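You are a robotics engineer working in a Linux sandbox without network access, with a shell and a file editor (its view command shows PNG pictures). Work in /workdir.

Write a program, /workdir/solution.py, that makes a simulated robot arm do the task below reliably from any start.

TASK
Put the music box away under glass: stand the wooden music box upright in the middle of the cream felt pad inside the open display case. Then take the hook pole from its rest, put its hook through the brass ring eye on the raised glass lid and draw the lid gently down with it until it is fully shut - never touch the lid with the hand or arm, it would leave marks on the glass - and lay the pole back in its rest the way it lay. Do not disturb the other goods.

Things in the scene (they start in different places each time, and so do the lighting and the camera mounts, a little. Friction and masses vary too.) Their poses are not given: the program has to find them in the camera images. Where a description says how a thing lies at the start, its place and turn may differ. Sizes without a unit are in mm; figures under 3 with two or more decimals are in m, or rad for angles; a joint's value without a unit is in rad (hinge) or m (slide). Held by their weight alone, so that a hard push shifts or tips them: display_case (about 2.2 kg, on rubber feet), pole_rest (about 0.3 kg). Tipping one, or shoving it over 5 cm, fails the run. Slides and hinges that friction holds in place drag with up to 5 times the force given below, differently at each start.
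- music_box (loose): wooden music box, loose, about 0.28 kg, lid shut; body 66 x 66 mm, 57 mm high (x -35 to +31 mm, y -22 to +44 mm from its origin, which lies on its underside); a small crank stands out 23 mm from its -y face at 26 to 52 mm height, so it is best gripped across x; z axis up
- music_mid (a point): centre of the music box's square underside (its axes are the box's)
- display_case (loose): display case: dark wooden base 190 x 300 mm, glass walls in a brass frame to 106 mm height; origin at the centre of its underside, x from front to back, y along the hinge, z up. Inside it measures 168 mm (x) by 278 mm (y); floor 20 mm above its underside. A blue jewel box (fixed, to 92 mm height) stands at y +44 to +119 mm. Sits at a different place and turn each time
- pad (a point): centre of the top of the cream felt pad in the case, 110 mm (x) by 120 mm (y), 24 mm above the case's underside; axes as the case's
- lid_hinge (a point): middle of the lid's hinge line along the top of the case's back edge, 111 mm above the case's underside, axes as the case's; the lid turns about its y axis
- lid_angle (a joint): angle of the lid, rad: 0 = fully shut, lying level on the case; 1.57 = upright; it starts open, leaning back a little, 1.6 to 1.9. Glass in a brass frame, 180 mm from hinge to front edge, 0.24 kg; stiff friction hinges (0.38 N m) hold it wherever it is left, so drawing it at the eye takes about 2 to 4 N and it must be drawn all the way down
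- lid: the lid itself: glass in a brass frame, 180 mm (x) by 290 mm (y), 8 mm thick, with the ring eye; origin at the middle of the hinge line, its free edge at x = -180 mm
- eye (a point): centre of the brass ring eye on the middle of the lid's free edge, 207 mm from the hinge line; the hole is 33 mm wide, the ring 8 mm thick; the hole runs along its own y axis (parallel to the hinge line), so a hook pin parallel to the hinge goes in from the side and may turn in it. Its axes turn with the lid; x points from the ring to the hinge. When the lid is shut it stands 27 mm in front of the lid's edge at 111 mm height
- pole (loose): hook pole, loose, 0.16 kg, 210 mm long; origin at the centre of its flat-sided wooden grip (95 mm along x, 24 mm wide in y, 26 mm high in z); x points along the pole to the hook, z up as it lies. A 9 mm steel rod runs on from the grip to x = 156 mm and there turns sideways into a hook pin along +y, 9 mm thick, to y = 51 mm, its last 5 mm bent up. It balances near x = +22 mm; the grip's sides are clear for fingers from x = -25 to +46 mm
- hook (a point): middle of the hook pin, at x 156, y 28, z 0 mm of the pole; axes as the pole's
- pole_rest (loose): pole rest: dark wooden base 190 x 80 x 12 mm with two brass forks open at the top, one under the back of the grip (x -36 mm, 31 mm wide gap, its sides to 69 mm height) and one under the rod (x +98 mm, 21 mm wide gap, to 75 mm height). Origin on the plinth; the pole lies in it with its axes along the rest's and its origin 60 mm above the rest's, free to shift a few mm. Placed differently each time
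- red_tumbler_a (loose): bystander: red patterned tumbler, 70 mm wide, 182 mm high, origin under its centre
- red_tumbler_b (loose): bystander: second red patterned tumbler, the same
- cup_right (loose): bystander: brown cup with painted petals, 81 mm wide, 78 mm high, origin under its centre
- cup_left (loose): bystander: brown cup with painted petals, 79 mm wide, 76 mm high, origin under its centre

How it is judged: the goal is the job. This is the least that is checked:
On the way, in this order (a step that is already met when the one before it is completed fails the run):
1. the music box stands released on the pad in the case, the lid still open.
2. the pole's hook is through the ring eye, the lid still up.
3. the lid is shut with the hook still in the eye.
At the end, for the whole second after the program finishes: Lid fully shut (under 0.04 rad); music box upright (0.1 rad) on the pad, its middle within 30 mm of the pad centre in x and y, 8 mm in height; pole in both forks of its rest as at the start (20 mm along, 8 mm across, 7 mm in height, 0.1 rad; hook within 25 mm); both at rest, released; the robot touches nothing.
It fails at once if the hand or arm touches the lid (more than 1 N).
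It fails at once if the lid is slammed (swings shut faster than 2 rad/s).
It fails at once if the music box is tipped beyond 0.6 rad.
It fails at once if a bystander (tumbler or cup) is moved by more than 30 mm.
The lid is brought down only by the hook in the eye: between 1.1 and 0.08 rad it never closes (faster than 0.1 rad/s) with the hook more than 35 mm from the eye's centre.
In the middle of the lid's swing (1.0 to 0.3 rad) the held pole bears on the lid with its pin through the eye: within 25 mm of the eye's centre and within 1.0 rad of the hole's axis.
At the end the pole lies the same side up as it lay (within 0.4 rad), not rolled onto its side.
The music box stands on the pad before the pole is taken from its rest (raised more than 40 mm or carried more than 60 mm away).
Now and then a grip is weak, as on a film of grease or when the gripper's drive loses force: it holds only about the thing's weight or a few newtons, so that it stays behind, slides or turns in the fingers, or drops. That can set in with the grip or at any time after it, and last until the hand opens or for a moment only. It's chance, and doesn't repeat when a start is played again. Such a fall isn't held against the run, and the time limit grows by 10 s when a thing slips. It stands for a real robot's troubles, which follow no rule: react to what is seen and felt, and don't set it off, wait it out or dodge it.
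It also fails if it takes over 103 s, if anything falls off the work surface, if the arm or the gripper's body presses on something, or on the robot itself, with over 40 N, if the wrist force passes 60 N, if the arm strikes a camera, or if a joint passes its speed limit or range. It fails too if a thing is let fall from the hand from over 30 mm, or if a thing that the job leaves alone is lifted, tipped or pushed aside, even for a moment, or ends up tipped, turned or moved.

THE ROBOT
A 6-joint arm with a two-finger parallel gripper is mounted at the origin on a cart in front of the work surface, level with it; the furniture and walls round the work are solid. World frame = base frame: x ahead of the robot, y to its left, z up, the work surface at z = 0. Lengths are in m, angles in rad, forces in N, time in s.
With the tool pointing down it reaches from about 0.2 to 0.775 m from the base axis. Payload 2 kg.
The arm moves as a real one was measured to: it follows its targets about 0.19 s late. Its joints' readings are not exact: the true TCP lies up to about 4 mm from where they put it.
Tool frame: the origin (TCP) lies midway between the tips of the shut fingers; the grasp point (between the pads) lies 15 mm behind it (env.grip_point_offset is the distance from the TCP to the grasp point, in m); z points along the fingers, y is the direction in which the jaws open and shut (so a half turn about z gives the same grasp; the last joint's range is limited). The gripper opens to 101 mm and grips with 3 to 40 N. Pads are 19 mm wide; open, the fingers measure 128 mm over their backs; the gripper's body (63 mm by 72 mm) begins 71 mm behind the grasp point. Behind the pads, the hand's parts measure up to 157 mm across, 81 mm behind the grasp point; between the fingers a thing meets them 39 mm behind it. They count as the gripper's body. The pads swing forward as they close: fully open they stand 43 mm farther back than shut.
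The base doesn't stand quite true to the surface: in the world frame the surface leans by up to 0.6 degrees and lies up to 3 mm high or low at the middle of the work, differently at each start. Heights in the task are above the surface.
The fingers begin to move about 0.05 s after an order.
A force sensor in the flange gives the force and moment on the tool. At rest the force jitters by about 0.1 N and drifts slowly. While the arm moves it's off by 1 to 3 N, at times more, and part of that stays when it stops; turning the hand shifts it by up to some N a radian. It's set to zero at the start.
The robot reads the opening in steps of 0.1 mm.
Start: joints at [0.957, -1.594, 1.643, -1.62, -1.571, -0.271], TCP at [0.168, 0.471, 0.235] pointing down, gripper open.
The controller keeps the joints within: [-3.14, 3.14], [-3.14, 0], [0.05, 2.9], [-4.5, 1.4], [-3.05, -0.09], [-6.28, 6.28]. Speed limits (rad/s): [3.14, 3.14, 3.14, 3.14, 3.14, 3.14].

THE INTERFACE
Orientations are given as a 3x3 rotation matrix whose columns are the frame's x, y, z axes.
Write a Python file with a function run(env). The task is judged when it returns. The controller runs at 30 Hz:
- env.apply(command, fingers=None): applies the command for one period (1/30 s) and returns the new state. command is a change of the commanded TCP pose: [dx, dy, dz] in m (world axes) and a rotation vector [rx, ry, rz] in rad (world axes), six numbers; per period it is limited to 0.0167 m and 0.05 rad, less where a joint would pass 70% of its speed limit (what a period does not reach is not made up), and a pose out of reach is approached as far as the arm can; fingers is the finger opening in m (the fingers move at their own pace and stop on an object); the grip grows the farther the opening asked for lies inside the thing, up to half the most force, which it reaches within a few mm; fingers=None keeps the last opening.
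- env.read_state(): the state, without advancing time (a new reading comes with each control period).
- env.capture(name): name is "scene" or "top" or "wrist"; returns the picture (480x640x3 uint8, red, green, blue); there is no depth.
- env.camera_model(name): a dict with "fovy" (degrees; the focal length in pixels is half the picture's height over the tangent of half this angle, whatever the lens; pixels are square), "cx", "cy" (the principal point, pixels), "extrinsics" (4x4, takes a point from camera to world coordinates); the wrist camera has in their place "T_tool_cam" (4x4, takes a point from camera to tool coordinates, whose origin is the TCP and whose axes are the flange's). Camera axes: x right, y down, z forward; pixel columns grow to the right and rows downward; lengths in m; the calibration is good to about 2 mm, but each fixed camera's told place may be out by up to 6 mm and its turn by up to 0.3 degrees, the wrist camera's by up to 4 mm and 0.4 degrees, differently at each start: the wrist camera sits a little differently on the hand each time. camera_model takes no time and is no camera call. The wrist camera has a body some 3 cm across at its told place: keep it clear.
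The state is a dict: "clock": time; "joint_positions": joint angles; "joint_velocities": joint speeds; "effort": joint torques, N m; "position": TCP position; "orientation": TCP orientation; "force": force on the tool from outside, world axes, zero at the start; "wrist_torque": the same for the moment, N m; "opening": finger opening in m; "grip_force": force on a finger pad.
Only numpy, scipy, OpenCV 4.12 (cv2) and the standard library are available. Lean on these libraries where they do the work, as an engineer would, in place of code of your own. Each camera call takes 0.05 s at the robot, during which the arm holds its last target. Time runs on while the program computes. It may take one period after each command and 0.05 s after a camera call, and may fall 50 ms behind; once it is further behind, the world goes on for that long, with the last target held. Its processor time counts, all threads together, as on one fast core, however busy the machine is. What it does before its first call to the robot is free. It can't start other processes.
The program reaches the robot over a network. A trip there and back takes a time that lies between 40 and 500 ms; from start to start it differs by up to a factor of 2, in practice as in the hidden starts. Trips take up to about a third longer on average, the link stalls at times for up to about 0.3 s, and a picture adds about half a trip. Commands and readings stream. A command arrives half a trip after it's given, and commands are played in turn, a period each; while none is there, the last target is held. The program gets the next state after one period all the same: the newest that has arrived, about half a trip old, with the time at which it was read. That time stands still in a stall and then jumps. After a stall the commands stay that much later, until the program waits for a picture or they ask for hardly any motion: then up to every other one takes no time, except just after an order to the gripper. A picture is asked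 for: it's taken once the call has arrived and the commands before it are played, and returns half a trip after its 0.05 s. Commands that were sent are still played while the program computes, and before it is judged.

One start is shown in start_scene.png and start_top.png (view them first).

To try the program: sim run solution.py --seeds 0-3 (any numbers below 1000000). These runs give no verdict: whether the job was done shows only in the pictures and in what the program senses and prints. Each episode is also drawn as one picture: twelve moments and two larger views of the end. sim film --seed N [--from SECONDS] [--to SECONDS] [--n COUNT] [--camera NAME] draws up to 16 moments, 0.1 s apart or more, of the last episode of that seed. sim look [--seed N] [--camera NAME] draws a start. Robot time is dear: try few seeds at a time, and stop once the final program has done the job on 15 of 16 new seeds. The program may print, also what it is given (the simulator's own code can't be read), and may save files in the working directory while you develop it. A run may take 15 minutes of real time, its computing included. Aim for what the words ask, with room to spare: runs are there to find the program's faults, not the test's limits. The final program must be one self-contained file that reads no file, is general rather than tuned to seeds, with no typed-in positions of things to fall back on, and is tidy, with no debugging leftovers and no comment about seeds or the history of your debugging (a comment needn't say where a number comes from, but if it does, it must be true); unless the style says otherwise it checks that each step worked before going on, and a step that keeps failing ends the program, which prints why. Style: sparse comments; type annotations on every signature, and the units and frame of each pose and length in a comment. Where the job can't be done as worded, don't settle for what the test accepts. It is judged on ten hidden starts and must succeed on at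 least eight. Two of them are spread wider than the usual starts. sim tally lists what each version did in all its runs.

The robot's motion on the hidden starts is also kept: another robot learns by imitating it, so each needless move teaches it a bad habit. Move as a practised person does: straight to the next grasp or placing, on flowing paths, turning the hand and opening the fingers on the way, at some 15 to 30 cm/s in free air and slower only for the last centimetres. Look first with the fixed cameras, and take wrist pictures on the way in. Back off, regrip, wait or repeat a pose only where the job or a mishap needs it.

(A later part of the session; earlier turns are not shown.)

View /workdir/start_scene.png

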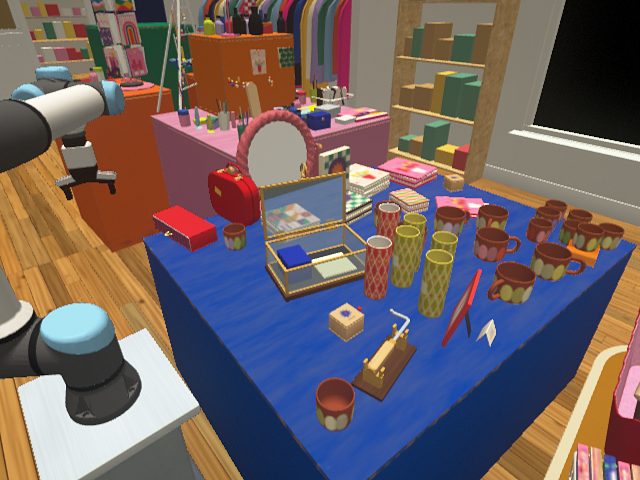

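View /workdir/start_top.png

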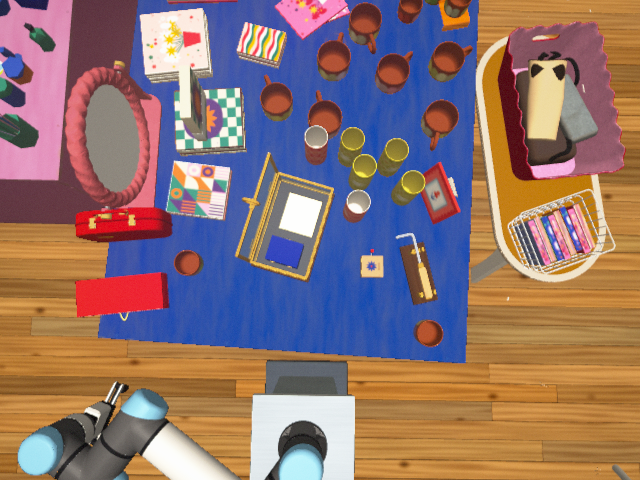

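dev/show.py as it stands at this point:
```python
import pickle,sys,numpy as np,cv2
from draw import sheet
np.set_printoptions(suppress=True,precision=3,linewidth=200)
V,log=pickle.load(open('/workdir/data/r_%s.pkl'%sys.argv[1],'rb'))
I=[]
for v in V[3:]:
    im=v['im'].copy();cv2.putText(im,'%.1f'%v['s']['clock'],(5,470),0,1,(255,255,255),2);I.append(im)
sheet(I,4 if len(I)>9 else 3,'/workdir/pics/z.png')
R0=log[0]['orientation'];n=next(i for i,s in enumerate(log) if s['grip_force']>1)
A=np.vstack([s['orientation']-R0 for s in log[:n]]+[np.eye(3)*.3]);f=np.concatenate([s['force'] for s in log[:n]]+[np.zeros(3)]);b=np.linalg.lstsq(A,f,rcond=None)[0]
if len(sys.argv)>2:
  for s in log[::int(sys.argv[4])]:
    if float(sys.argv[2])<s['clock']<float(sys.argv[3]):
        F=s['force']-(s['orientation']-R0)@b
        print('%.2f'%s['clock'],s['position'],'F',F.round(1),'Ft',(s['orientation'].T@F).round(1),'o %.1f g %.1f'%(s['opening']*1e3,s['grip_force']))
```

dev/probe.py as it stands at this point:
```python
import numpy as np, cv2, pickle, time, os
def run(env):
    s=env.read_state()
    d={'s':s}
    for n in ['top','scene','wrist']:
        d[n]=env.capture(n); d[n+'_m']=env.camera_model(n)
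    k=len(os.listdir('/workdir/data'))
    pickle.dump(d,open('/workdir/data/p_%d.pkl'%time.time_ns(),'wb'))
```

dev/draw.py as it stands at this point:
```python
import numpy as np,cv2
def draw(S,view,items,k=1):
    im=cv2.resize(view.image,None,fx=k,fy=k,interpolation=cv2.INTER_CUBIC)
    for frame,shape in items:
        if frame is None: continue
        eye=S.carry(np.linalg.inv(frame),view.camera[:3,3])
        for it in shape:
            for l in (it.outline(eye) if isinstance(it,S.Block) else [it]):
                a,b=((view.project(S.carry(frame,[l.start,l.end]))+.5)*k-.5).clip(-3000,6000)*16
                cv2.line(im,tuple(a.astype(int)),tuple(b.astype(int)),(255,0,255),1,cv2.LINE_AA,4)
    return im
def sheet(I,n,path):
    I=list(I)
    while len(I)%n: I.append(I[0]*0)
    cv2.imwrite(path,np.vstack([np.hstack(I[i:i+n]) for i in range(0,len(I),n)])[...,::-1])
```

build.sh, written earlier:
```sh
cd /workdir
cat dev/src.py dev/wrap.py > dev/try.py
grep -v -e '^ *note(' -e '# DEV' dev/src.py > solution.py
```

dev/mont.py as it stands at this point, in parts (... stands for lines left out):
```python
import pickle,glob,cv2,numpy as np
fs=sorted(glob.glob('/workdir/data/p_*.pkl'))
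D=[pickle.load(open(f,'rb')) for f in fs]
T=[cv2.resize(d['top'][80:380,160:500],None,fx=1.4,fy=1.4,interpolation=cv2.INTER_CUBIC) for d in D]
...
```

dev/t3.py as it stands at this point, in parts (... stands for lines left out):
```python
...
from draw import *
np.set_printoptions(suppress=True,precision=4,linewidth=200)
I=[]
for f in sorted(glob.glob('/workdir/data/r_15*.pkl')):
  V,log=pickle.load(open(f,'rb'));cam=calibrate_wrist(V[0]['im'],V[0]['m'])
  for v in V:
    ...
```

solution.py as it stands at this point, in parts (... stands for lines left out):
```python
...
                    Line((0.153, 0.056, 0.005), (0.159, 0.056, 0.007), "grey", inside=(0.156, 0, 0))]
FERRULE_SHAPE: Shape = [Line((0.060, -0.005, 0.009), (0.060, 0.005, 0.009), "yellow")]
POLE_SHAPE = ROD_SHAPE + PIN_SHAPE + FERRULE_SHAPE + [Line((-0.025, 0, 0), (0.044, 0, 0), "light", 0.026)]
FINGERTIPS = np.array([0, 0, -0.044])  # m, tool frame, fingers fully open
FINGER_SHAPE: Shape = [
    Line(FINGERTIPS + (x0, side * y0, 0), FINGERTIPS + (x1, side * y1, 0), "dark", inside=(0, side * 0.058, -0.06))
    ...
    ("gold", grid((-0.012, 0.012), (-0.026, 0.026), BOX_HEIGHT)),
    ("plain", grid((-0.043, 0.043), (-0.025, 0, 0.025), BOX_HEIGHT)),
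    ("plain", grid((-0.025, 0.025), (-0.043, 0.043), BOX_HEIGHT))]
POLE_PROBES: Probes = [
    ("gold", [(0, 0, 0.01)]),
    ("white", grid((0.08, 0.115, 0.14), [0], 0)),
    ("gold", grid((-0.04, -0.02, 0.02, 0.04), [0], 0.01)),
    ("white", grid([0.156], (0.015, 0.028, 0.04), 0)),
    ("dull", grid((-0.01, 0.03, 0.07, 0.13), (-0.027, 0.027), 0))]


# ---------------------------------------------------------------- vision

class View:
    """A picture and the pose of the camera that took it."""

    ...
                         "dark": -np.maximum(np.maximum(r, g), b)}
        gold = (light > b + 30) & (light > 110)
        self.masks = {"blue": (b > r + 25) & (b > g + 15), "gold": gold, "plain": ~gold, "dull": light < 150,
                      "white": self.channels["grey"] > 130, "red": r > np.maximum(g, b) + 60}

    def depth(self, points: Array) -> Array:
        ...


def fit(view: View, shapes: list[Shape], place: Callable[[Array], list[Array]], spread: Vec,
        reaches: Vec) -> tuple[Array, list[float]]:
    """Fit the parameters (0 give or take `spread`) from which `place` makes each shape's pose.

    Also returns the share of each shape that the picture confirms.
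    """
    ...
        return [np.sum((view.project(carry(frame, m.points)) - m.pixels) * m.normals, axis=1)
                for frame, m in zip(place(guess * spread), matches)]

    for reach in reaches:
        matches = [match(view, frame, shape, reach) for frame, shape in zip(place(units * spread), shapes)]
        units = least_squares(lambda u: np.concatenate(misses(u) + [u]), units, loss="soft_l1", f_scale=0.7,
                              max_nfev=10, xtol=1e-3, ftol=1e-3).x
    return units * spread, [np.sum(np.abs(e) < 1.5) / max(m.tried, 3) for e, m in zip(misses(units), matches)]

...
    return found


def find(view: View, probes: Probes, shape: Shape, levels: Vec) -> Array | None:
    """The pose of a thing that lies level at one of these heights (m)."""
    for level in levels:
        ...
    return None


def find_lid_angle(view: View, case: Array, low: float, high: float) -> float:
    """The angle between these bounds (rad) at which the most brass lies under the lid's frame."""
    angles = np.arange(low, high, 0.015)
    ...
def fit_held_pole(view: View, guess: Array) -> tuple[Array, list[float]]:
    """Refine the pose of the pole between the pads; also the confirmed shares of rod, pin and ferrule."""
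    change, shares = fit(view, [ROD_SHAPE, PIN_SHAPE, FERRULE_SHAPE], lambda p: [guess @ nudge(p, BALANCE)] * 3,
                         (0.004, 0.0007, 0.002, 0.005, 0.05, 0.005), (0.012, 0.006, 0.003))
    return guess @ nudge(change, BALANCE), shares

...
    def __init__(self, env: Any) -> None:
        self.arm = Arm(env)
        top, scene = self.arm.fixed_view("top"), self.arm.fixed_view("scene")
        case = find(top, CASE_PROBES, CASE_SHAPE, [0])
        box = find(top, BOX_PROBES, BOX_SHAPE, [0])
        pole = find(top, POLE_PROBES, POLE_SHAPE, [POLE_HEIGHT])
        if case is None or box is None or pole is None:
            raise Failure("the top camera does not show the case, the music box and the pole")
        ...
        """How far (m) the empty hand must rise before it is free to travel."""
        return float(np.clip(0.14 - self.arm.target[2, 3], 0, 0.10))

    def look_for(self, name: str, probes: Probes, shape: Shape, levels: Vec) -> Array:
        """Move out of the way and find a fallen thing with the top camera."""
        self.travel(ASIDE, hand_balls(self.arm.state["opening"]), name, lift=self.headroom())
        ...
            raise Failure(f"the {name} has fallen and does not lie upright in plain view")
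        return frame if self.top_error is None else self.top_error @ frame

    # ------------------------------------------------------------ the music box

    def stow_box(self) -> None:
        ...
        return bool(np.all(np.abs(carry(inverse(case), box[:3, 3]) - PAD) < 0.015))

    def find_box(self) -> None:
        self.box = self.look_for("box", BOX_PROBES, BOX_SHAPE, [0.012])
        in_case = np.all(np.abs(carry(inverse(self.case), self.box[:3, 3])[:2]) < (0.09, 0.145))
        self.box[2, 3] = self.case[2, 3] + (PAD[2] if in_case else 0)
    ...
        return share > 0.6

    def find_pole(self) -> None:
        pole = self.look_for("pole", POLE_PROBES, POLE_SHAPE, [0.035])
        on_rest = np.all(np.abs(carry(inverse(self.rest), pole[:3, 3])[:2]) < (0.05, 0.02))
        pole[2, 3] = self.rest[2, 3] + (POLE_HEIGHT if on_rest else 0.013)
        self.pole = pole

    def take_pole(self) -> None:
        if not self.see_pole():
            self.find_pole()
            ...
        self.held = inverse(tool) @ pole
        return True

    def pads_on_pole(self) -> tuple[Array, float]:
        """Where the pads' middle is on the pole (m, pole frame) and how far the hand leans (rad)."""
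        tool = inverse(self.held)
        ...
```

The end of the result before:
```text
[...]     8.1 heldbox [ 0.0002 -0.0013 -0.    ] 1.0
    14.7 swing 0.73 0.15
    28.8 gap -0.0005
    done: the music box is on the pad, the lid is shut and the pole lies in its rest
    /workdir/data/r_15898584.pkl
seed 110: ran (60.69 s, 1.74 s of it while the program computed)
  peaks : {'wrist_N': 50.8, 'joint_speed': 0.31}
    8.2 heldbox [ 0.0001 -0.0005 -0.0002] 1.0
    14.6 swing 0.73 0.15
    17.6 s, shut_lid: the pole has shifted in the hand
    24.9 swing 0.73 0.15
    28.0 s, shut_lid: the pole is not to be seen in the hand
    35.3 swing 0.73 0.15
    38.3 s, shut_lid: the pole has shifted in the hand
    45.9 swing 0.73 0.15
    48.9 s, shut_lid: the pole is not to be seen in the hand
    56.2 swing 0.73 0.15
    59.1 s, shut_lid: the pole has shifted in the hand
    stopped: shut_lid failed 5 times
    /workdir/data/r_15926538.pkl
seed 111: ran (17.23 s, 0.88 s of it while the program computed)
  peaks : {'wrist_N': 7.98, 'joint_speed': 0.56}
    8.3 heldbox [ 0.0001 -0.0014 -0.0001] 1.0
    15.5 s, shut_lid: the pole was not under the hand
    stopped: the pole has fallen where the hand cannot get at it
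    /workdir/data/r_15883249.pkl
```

```bash
cd /workdir; sed -n '/^seed 110: /,/drawn/p' dev/o1.txt | awk 'NR<32 || /seed 111/{f=1} NR==32{f=0} f' | cut -c1-170; python3 dev/show.py 15883249; cp pics/z.png pics/z2.png; python3 dev/show.py 15926538;
```

View /workdir/pics/z2.png

View /workdir/pics/z.png

```text
seed 110: ran (60.69 s, 1.74 s of it while the program computed)
  peaks (forces smoothed over 0.04 s; joint_speed as a share of its limit): {'wrist_N': 50.8, 'joint_speed': 0.31}
  printed:
    0.1 calib [-0.0014  0.0001 -0.0019  0.0001  0.     -0.001 ] 1.0
    0.9 boxroom 0.0516
    0.9 boxroom 0.0262
    0.9 route [0.     0.     0.15   0.0903 3.0333]
    4.3 box [ 0.5113 -0.1717 -0.0021  2.4308] [ 0.4984 -0.1735  0.      2.4096] 0.9062
    5.7 route [0.13   0.     0.15   0.0319 1.9   ]
    8.2 case [ 0.6058  0.1421 -0.0021  1.1947] [0.6072 0.1407 0.     1.1781] [1.     0.9474]
    8.2 heldbox [ 0.0001 -0.0005 -0.0002] 1.0
    9.9 route [0.     0.     0.15   0.0343 1.9333]
    12.7 on pad [ 0.0028 -0.0008  0.      1.5815] 1.0
    13.0 rest [-0.0007  0.0014 -0.0018  0.0079  0.0033 -0.0006  0.0061] [0.7368 1.    ]
    14.6 swing 0.73 0.15
    14.7 route [0.13   0.     0.15   0.0126 4.1823]
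    17.6 held [-0.0058 -0.0002  0.0126] 0.0341 [0.375  0.8824 1.    ]
    17.6 lid 1.6104 1.622 [ 0.6074  0.1422 -0.0016  1.1917] [ 0.6058  0.1421 -0.0021  1.1947] [0.9655 0.8391] [-0.0157 -0.0669 -0.0096]
    17.6 s, shut_lid: the pole has shifted in the hand
    17.9 held [ 0.0002  0.     -0.0004] 0.0021 [0.375  0.9412 1.    ]
    18.1 route [0.19   0.     0.15   0.0027 5.9877]
    20.7 held [ 0.0036  0.0005 -0.0132] 0.1356 [1.     0.9412 1.    ]
    22.1 route [0.04   0.     0.     0.0017 3.9677]
    23.3 rest [-0.0003  0.0003  0.0006  0.0004  0.0019 -0.0013  0.0002] [0.7368 1.    ]
    24.9 swing 0.73 0.15
    25.0 route [0.13   0.     0.15   0.0131 3.954 ]
    28.0 held [-0.0047  0.      0.0094] 0.0256 [0.3125 0.8824 1.    ]
    28.1 searched [-0.0044 -0.0001  0.0086] 0.0225 [0.3125 0.9375 1.    ]
    28.0 s, shut_lid: the pole is not to be seen in the hand
    28.3 held [-0.0041 -0.0002  0.0079] 0.0202 [0.3125 0.9375 1.    ]
    28.4 searched [-0.0039 -0.0003  0.0073] 0.018 [0.3125 0.9375 1.    ]
seed 111: ran (17.23 s, 0.88 s of it while the program computed)
  peaks (forces smoothed over 0.04 s; joint_speed as a share of its limit): {'wrist_N': 7.98, 'joint_speed': 0.56}
  printed:
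    0.1 calib [-0.0004  0.0007 -0.0002  0.0003 -0.     -0.0049] 1.0
    1.0 boxroom 0.1099
    1.0 boxroom 0.0858
    1.0 route [0.     0.     0.15   0.0824 3.1   ]
    4.5 box [ 0.5012 -0.1946  0.0015 -2.9798] [ 0.4959 -0.2026  0.     -2.9895] 0.9062
    5.9 route [0.13   0.     0.15   0.0355 1.8   ]
    8.3 case [ 0.6011  0.0754 -0.001   1.3426] [0.6041 0.0743 0.     1.3268] [0.9855 1.    ]
    8.3 heldbox [ 0.0001 -0.0014 -0.0001] 1.0
    10.0 route [ 0.     -0.12    0.     -0.0146 16.4605]
    12.6 on pad [ 0.0001 -0.0004  0.      1.5873] 1.0
    13.0 rest [-0.0031  0.0165 -0.0043 -0.2576 -0.0003  0.0048  0.0079] [0.4146 0.4103]
    13.0 loose pole [ 0.0007  0.0087 -0.      0.      0.0001 -0.0852] 0.1489
    13.1 route [ 0.     0.07   0.    -0.021 15.199]
    15.5 s, shut_lid: the pole was not under the hand
    stopped: the pole has fallen where the hand cannot get at it
    /workdir/data/r_15883249.pkl
seed 100 drawn, picture: /workdir/pics/film_47_100.png
```

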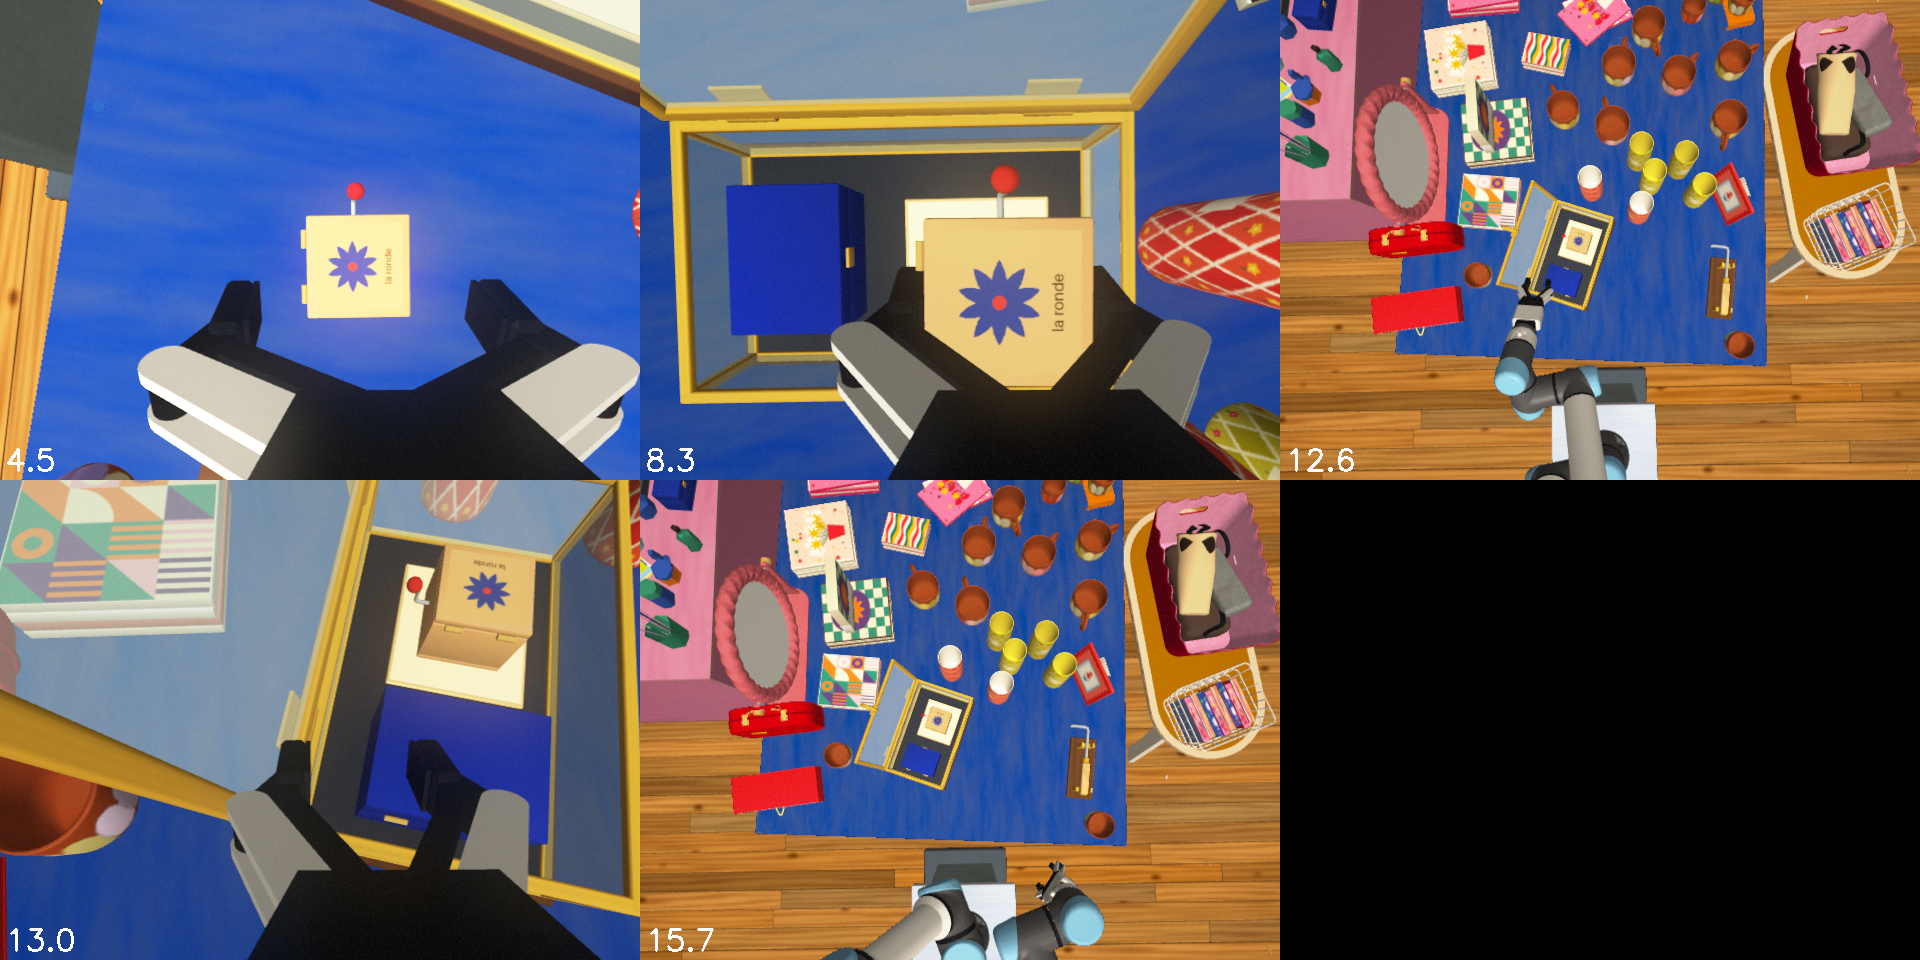

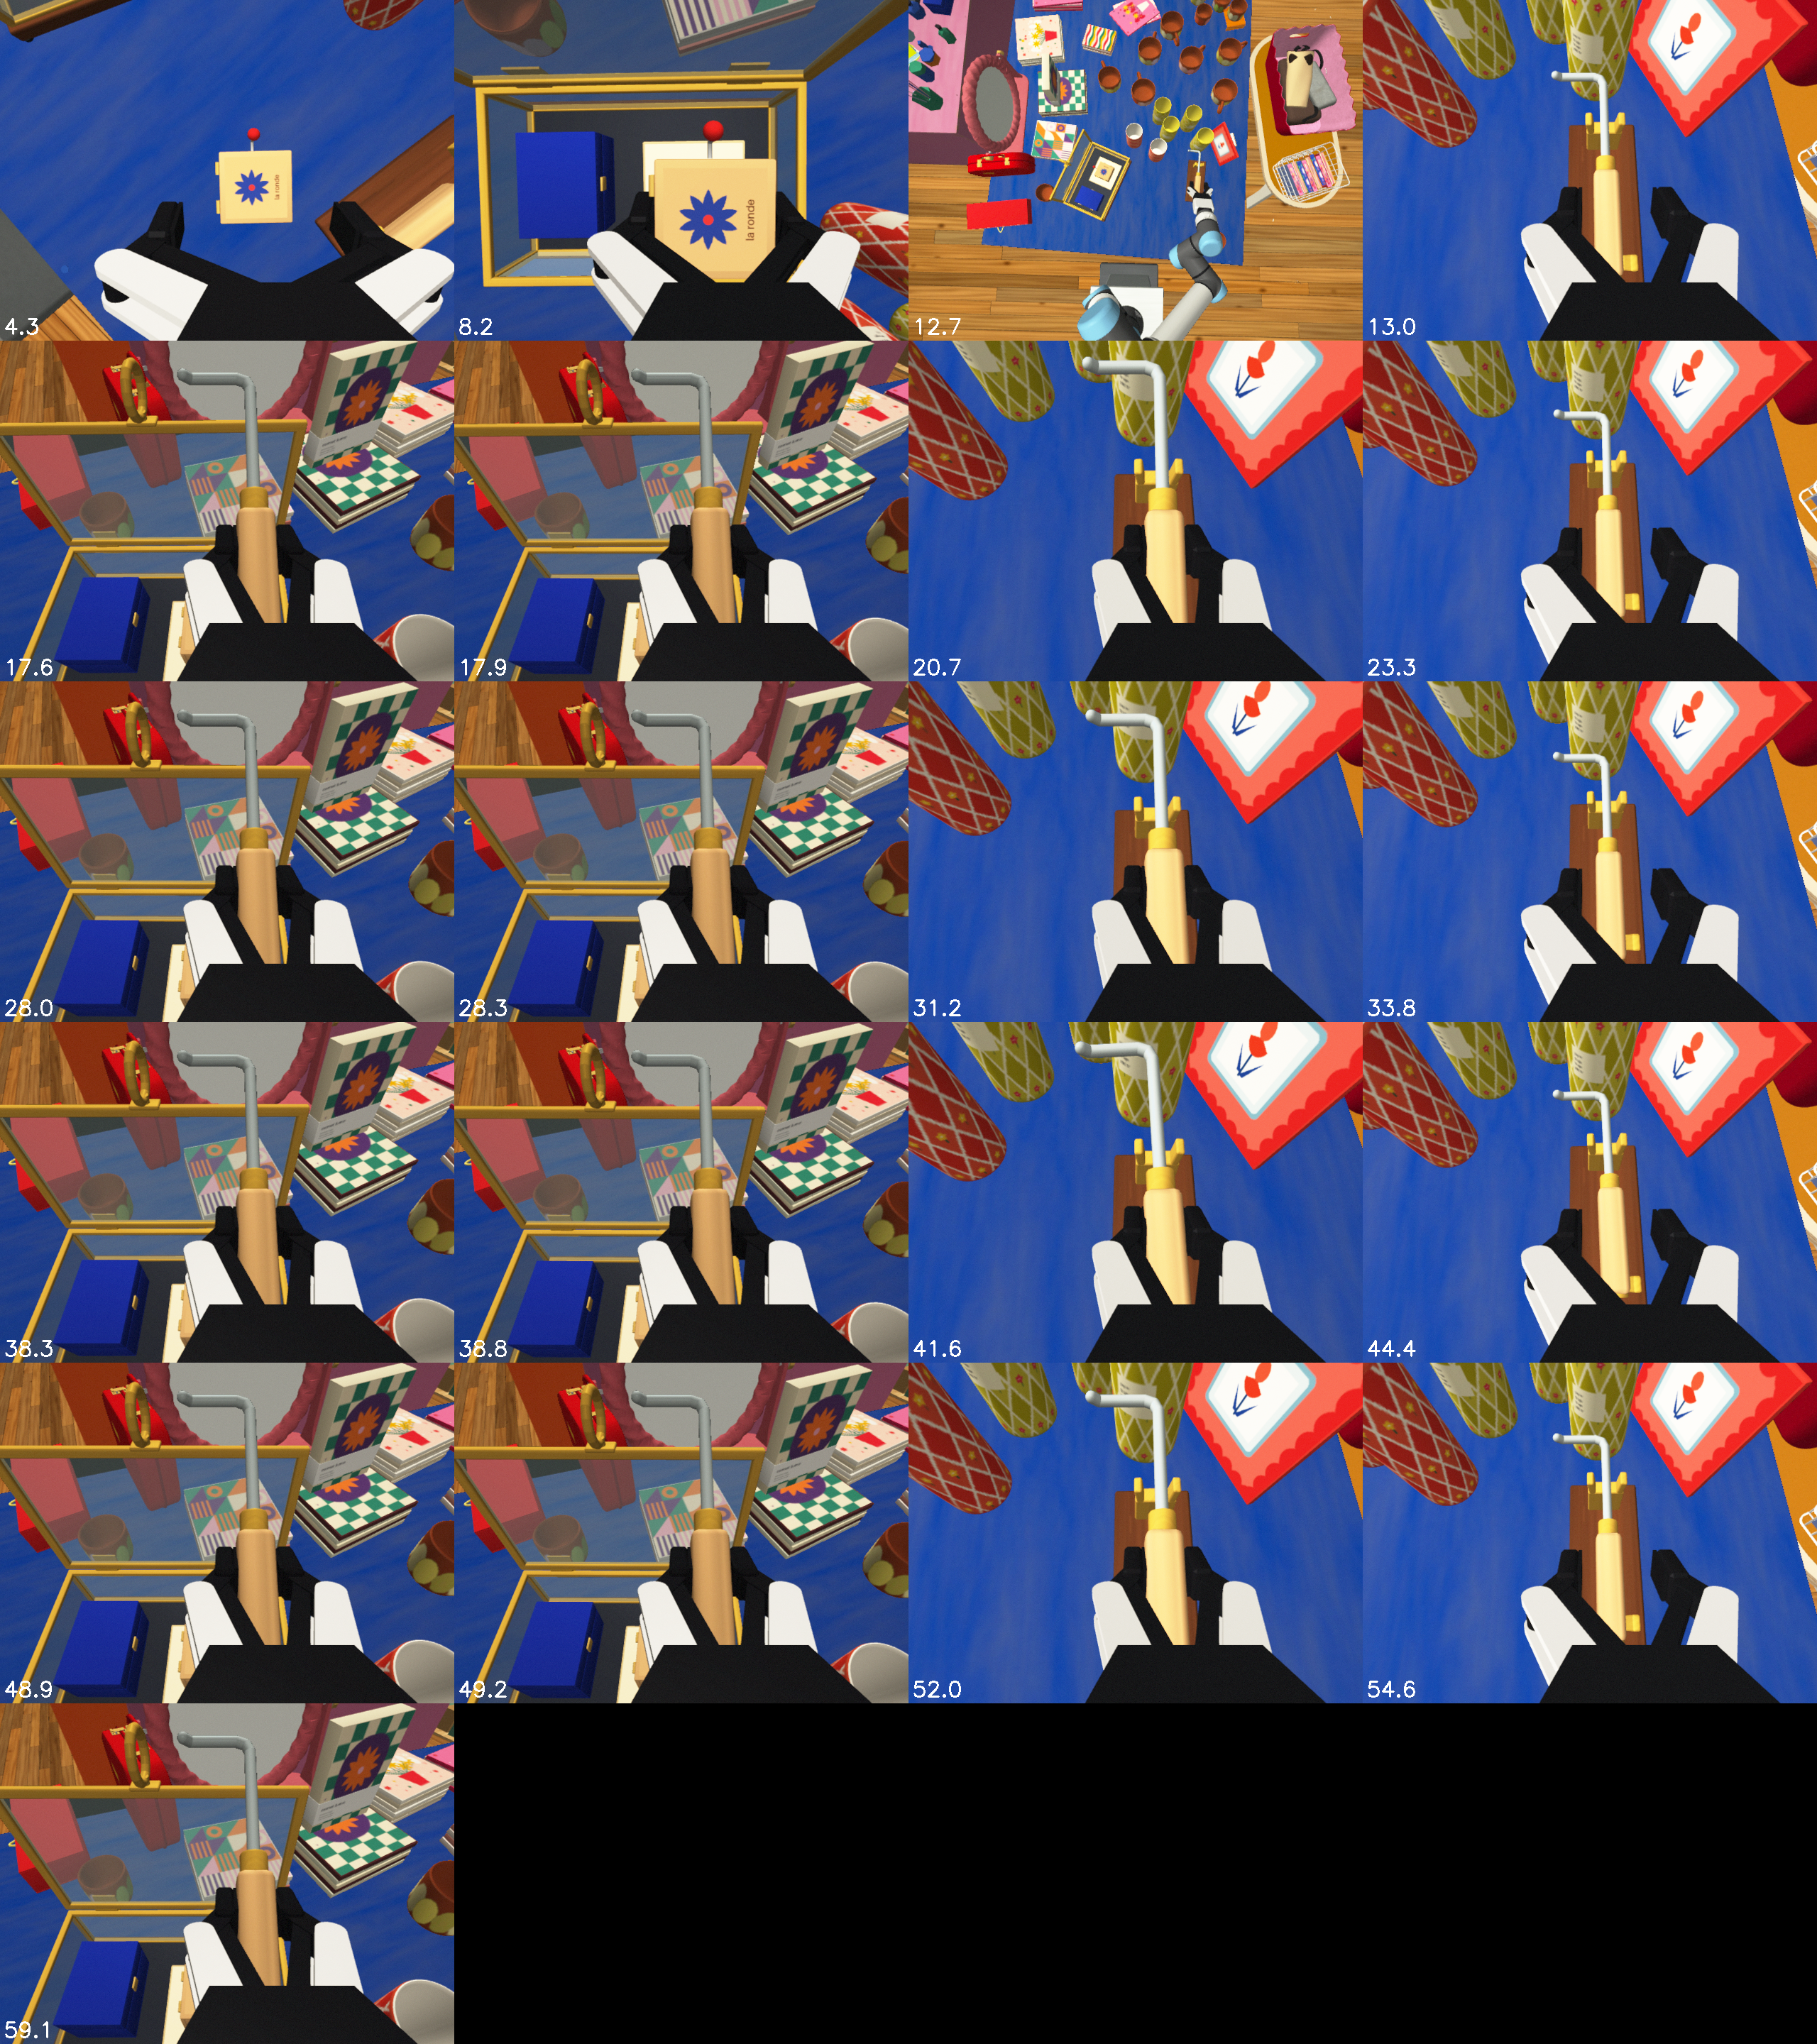

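```bash
cd /workdir; sim run dev/probe.py --seeds 200-239 | grep -c ran; python3 - <<'E'
s=open('dev/src.py').read()
def rep(a,b):
    global s
    assert s.count(a)>=1,a
    s=s.replace(a,b)
a=s.index("POLE_PROBES: Probes");b=s.index("\n\n# ---------------------------------------------------------------- vision")
s=s[:a]+'''POLE_PROBES: Probes = [
    ("gold", [(0, 0, 0.01)]),
    ("white", grid((0.08, 0.115, 0.14), [0], 0)),
    ("gold", grid((-0.04, -0.02, 0.02, 0.04), (-0.005, 0.005), 0.01)),
    ("white", grid([0.156], (0.015, 0.028, 0.04), 0))]
FALLEN_POLE_PROBES = POLE_PROBES + [("blue", grid((-0.03, 0.02, 0.07, 0.11), [y], 0)) for y in (-0.024, 0.024)]
RESTED_POLE_PROBES = POLE_PROBES + [("brown", grid((-0.055, -0.01, 0.03, 0.07), (-0.033, 0.033), -0.048)),
                                    ("blue", grid((-0.05, 0.03, 0.11), (-0.054, 0.054), -0.048))]
'''+s[b:]
rep('''FINGERTIPS = ''','''RESTED_POLE_SHAPE = POLE_SHAPE + [Block((-0.064, -0.040, -0.060), (0.126, 0.040, -0.048), "warm")]
FINGERTIPS = ''')
rep('''"red": r > np.maximum(g, b) + 60}''','''"red": r > np.maximum(g, b) + 60,
                      "brown": (r > b + 10) & (light < 125)}''')
rep('''        reaches: Vec) -> tuple[Array, list[float]]:
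    """Fit the parameters (0 give or take `spread`) from which `place` makes each shape's pose.
''','''        reaches: Vec, noise: float = 1.0) -> tuple[Array, list[float]]:
    """Fit the parameters (0 give or take `spread`) from which `place` makes each shape's pose.

    `reaches` are the search distances (m) of the rounds, `noise` is the doubt in a match (pixels).''')
rep('''    for reach in reaches:
        matches''','''    def residuals(guess: Array) -> Array:
        miss = np.concatenate(misses(guess))
        return np.concatenate([miss / (1 + (miss / 0.7) ** 2) ** 0.25 / noise, guess])  # wrong matches weigh less

    for reach in reaches:
        matches''')
rep('''        units = least_squares(lambda u: np.concatenate(misses(u) + [u]), units, loss="soft_l1", f_scale=0.7,
                              max_nfev=10, xtol=1e-3, ftol=1e-3).x''','''        units = least_squares(residuals, units, max_nfev=12, xtol=1e-3, ftol=1e-3).x''')
a=s.index("def find(view");b=s.index("def find_lid_angle")
s=s[:a]+'''def find(view: View, probes: Probes, shape: Shape, level: float) -> Array | None:
    """The pose of a thing that lies level at this height (m)."""
    fits = [fit_standing(view, shape, guess, (0.008, 0.005)) for guess in search(view, probes, level)]
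    best = max((share for _, share in fits), default=0)
    return next((frame for frame, share in fits if share > max(best - 0.15, 0.65)), None)


'''+s[b:]
rep("CASE_SHAPE, [0])","CASE_SHAPE, 0)");rep("BOX_SHAPE, [0])","BOX_SHAPE, 0)")
rep("find(top, POLE_PROBES, POLE_SHAPE, [POLE_HEIGHT])","find(top, RESTED_POLE_PROBES, RESTED_POLE_SHAPE, POLE_HEIGHT)")
a=s.index("    def look_for");b=s.index("    # ------------------------------------------------------------ the music box")
s=s[:a]+'''    def look_for(self, name: str, *ways: tuple[Probes, Shape, float]) -> Array:
        """Move out of the way and find a fallen thing with the top camera, lying in one of these ways."""
        self.travel(ASIDE, hand_balls(self.arm.state["opening"]), name, lift=self.headroom())
        top = self.arm.fixed_view("top")
        for way in ways:
            frame = find(top, *way)
            if frame is not None:
                return frame if self.top_error is None else self.top_error @ frame
        raise Failure(f"the {name} has fallen and does not lie upright in plain view")

'''+s[b:]
rep('self.look_for("box", BOX_PROBES, BOX_SHAPE, [0.012])','self.look_for("box", (BOX_PROBES, BOX_SHAPE, 0.012))')
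a=s.index('        pole = self.look_for("pole"');b=s.index("    def take_pole")
s=s[:a]+'''        self.pole = raised(self.look_for("pole", (RESTED_POLE_PROBES, RESTED_POLE_SHAPE, POLE_HEIGHT),
                                         (FALLEN_POLE_PROBES, POLE_SHAPE, 0.013)), self.rest[2, 3])

'''+s[b:]
rep("(0.004, 0.0007, 0.002, 0.005, 0.05, 0.005), (0.012, 0.006, 0.003))","(0.006, 0.0007, 0.002, 0.005, 0.06, 0.005), (0.012, 0.006, 0.003), 3.0)")
a=s.index("        unmoved = ");b=s.index("    def pads_on_pole")
s=s[:a]+'''        marks = [PIN, (0.06, 0, 0.009)]
        if ferrule > 0.5 and np.abs(view.project(carry(pole, marks)) - view.project(carry(expected, marks)))[:, 1].max() < 2:
            return True
        if min(pin, ferrule) < 0.4:
            fits = [fit_held_pole(view, guess) for guess in search_held_pole(view, tool @ inverse(POLE_GRASP))]
            pole, (rod, pin, ferrule) = max(fits, key=lambda result: sum(result[1]))
            note('searched', carry(inverse(expected), pole[:3, 3]), turn_between(pole, expected), (rod, pin, ferrule))
            if min(pin, ferrule) < 0.4:
                return False
        self.held = inverse(tool) @ pole
        return True

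'''+s[b:]
open('dev/src.py','w').write(s)
E
sh dev/build.sh; cat > dev/t4.py <<'E'
import pickle,sys,glob,numpy as np,importlib,cv2,time
S=importlib.import_module('try');S.note=lambda*a:0;globals().update({k:v for k,v in vars(S).items() if k[0]!='_'})
from draw import *
np.set_printoptions(suppress=True,precision=3,linewidth=200)
T=[];H=[]
for f in sorted(glob.glob('/workdir/data/p_*.pkl')):
    d=pickle.load(open(f,'rb'));T.append((d['top'],d['top_m'],d['wrist'],d['wrist_m']))
for f in sorted(glob.glob('/workdir/data/r_15*.pkl')):
    V,log=pickle.load(open(f,'rb'))
    if f>'/workdir/data/r_158':T.append((V[1]['im'],V[1]['m'],V[0]['im'],V[0]['m']))
    H.append((f[-12:-4],V))
I=[];P=[]
for k,(im,m,wi,wm) in enumerate(T):
    w=View(im,m,m['extrinsics']);w.image=im;o=[];it=[]
    for p,sh,l in ((CASE_PROBES,CASE_SHAPE,0),(BOX_PROBES,BOX_SHAPE,0),(RESTED_POLE_PROBES,RESTED_POLE_SHAPE,.06),(FALLEN_POLE_PROBES,POLE_SHAPE,.013)):
        o.append([round(fit_standing(w,sh,g,(.008,.005))[1],2).item() for g in search(w,p,l)]);it.append((find(w,p,sh,l),sh))
    c,a,sh=fit_case(w,CASE_SHAPE,it[0][0],find_lid_angle(w,it[0][0],1.45,2.05),(.01,0,0));it.append((lid_pose(c,a),LID_SHAPE))
    cal=fit(View(wi,wm,wm['T_tool_cam']),[FINGER_SHAPE],lambda p:[nudge(p,FINGERTIPS)],(0.003, 0.003, 0.003, 0.002, 0.002, 0.005), (0.006, 0.003, 0.001))
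    P.append(np.r_[cal[0][:3],cal[1],a,sh[1]])
    if any(not x or x[0]<.85 or max(x[1:]+[0])>.7 for x in o[:3]) or it[3][0] is not None: print(k,o)
    I.append(draw(S,w,it)[130:370,150:470])
P=np.array(P);print(P.min(0),P.max(0),P.mean(0));sheet(I,8,'/workdir/pics/z.png')
for n,V in H:
    cam=calibrate_wrist(V[0]['im'],V[0]['m']);o=[]
    for v in V:
        if v['n']=='wrist' and .02<v['s']['opening']<.026:
            w=View(v['im'],v['m'],cam);w.hide(np.eye(4),hand_balls(.024));e=inverse(POLE_GRASP);p,sh=fit_held_pole(w,e)
            d=(carry(inverse(e)@p,[PIN,BALANCE])-[PIN,BALANCE])[:,::2]*1000
            o.append('%s%s'%(d.ravel().round().astype(int),'' if min(sh)>.5 else np.round(sh,1)))
    print(n,*o[:6])
E
python3 dev/t4.py
```

View /workdir/pics/z.png

```text
40
3 [[1.0, 0.38, 0.34, 0.34], [1.0, 0.44, 0.31, 0.14], [1.0, 0.22, 0.18, 0.15], [0.67, 0.08, 0.33, 0.58]]
5 [[1.0, 0.38, 0.23, 0.3], [1.0, 0.09, 0.27, 0.09], [1.0, 0.25, 0.17, 0.17], [0.67, 0.42, 0.0, 0.17]]
9 [[1.0, 0.52, 0.3, 0.25], [1.0, 0.36, 0.14, 0.0], [1.0, 0.13, 0.1, 0.17], [0.58, 0.58, 0.67, 0.67]]
14 [[1.0, 0.44, 0.3, 0.74], [1.0, 0.36, 0.12, 0.18], [1.0, 0.26, 0.17, 0.14], [0.58, 0.58, 0.17, 0.17]]
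21 [[1.0, 0.34, 0.45, 0.39], [1.0, 0.14, 0.09, 0.14], [1.0, 0.19, 0.34, 0.14], [0.58, 0.92, 0.25, 0.25]]
22 [[1.0, 0.42, 0.55, 0.33], [1.0, 0.41, 0.42, 0.41], [1.0, 0.04, 0.24, 0.15], [0.45, 0.42, 0.25, 0.83]]
24 [[1.0, 0.53, 0.3, 0.05], [1.0, 0.27, 0.0, 0.0], [1.0, 0.24, 0.17, 0.31], [0.67, 0.55, 0.17, 0.5]]
26 [[1.0, 0.29, 0.42, 0.38], [1.0, 0.18, 0.05, 0.55], [1.0, 0.21, 0.13, 0.11], [0.17, 0.17, 0.83, 0.25]]
27 [[1.0, 0.64, 0.52, 0.33], [1.0, 0.27, 0.23, 0.05], [1.0, 0.12, 0.14, 0.09], [0.67, 0.42, 0.33, 0.17]]
32 [[1.0, 0.33, 0.44, 0.22], [1.0, 0.56, 0.74, 0.14], [1.0, 0.18, 0.13, 0.22], [0.67, 0.42, 0.82, 0.36]]
37 [[1.0, 0.42, 0.31, 0.45], [1.0, 0.43, 0.24, 0.0], [1.0, 0.19, 0.12, 0.17], [0.25, 0.67, 0.27, 0.0]]
40 [[1.0, 0.52, 0.31, 0.28], [1.0, 0.0, 0.18, 0.18], [1.0, 0.11, 0.0, 0.15], [0.67, 0.17, 0.33, 0.25]]
41 [[1.0, 0.47, 0.34, 0.28], [1.0, 0.27, 0.27, 1.0], [1.0, 0.13, 0.0, 0.23], [0.17, 0.58, 0.0, 0.33]]
47 [[1.0, 0.47, 0.27, 0.2], [1.0, 0.42, 0.14, 0.25], [1.0, 0.09, 0.15, 0.09], [0.33, 0.42, 0.67, 0.17]]
48 [[1.0, 0.38, 0.31, 0.41], [1.0, 0.19, 0.25, 0.18], [1.0, 0.17, 0.16, 0.3], [0.67, 0.55, 0.58, 0.25]]
52 [[1.0, 0.42, 0.47, 0.3], [1.0, 0.0, 0.14, 0.23], [1.0, 0.15, 0.33, 0.11], [0.75, 0.18, 0.0, 0.0]]
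53 [[1.0, 0.42, 0.83, 0.31], [1.0, 0.31, 0.5, 0.0], [1.0, 0.17, 0.11, 0.2], [0.5, 0.42, 0.17, 0.5]]
62 [[1.0, 0.42, 0.25, 0.11], [1.0, 0.14, 0.14, 0.12], [1.0, 0.11, 0.13, 0.09], [0.67, 0.5, 0.17, 0.08]]
[-0.003 -0.003 -0.003  1.     1.601  0.955] [0.004 0.004 0.004 1.    1.901 1.   ] [0.    0.    0.    1.    1.756 0.991]
15032373 [0 1 0 0] [0 1 0 0] [0 1 0 0] [0 2 0 0] [0 2 0 0] [0 2 0 0]
15034896 [0 1 0 0] [0 1 0 0] [0 1 0 0] [0 1 0 0] [0 1 0 0] [0 1 0 0]
15036146 [0 0 0 0] [0 0 0 0] [0 0 0 0] [1 1 1 0] [1 1 1 0] [1 1 1 0]
15049964 [0 1 0 0] [0 0 0 0] [0 1 0 0] [1 1 1 0] [1 1 1 0] [1 1 1 0]
15194845 [0 1 0 0] [0 0 0 0] [0 1 0 0] [1 1 1 0] [0 3 0 0]
15196179 [0 0 0 0] [0 0 0 0] [0 1 0 0] [0 2 0 0] [0 3 0 0]
15199830 [-1  0 -1  0] [-1  0 -1  0] [-1  0 -1  0] [0 1 0 0] [-1  4  0  0]
15202806 [0 0 0 0] [0 0 0 0] [ 2 -1  2  0] [ 2 -1  3  0] [2 1 2 0]
15688568
15704431 [0 1 0 0] [0 1 0 0] [0 1 0 0] [0 2 0 0] [0 2 0 0] [0 3 0 0]
15704697 [0 1 0 0] [0 1 0 0] [0 0 0 0] [0 0 0 0] [1 0 1 0] [1 0 1 0]
15713667 [0 1 0 0] [0 0 0 0] [0 0 0 0] [0 1 0 0] [0 3 0 0]
15803110 [0 2 0 0][0.7 0.3 1. ] [0 1 0 0] [0 0 0 0] [0 2 0 0] [0 2 0 0]
15803952 [0 0 0 0] [0 0 0 0] [0 1 0 0] [0 1 0 0] [0 2 0 0]
15804981 [0 1 0 0] [0 1 0 0] [0 1 0 0] [0 1 0 0] [0 3 0 0]
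15810702 [0 1 0 0] [0 1 0 0] [ 0 -1  0  0] [0 0 0 0] [0 1 0 0]
15848326 [0 1 0 0] [0 1 0 0] [0 1 0 0] [0 1 0 0] [0 2 0 0]
15851873 [0 0 0 0][0.6 0.  1. ] [-5 -6 -5  0][0.8 0.2 1. ] [-5 -6 -5  0] [-4 -4 -4 -1] [-5 -4 -4  0]
15852260 [0 1 0 0] [0 1 0 0] [0 1 0 0] [0 2 0 0] [0 4 0 0]
15857430 [0 0 0 0] [0 0 0 0] [0 1 0 0] [0 2 0 0] [0 4 0 0]
15883249
15893850 [-1  1 -1  0] [ 0  0 -1  0] [-1  1 -1  0] [0 1 0 0] [-1  3 -1  0]
15898584 [0 2 0 0] [0 2 0 0] [0 1 0 0] [0 0 0 0] [0 2 0 0]
15926538 [-1  2 -1  0][0.4 0.8 1. ] [-1  2 -1  0][0.4 0.8 1. ] [-2 14 -2  0] [-1  1 -1  0][0.4 0.8 1. ] [-1  1 -1  0][0.4 0.8 1. ] [-1  1 -1  0]
```

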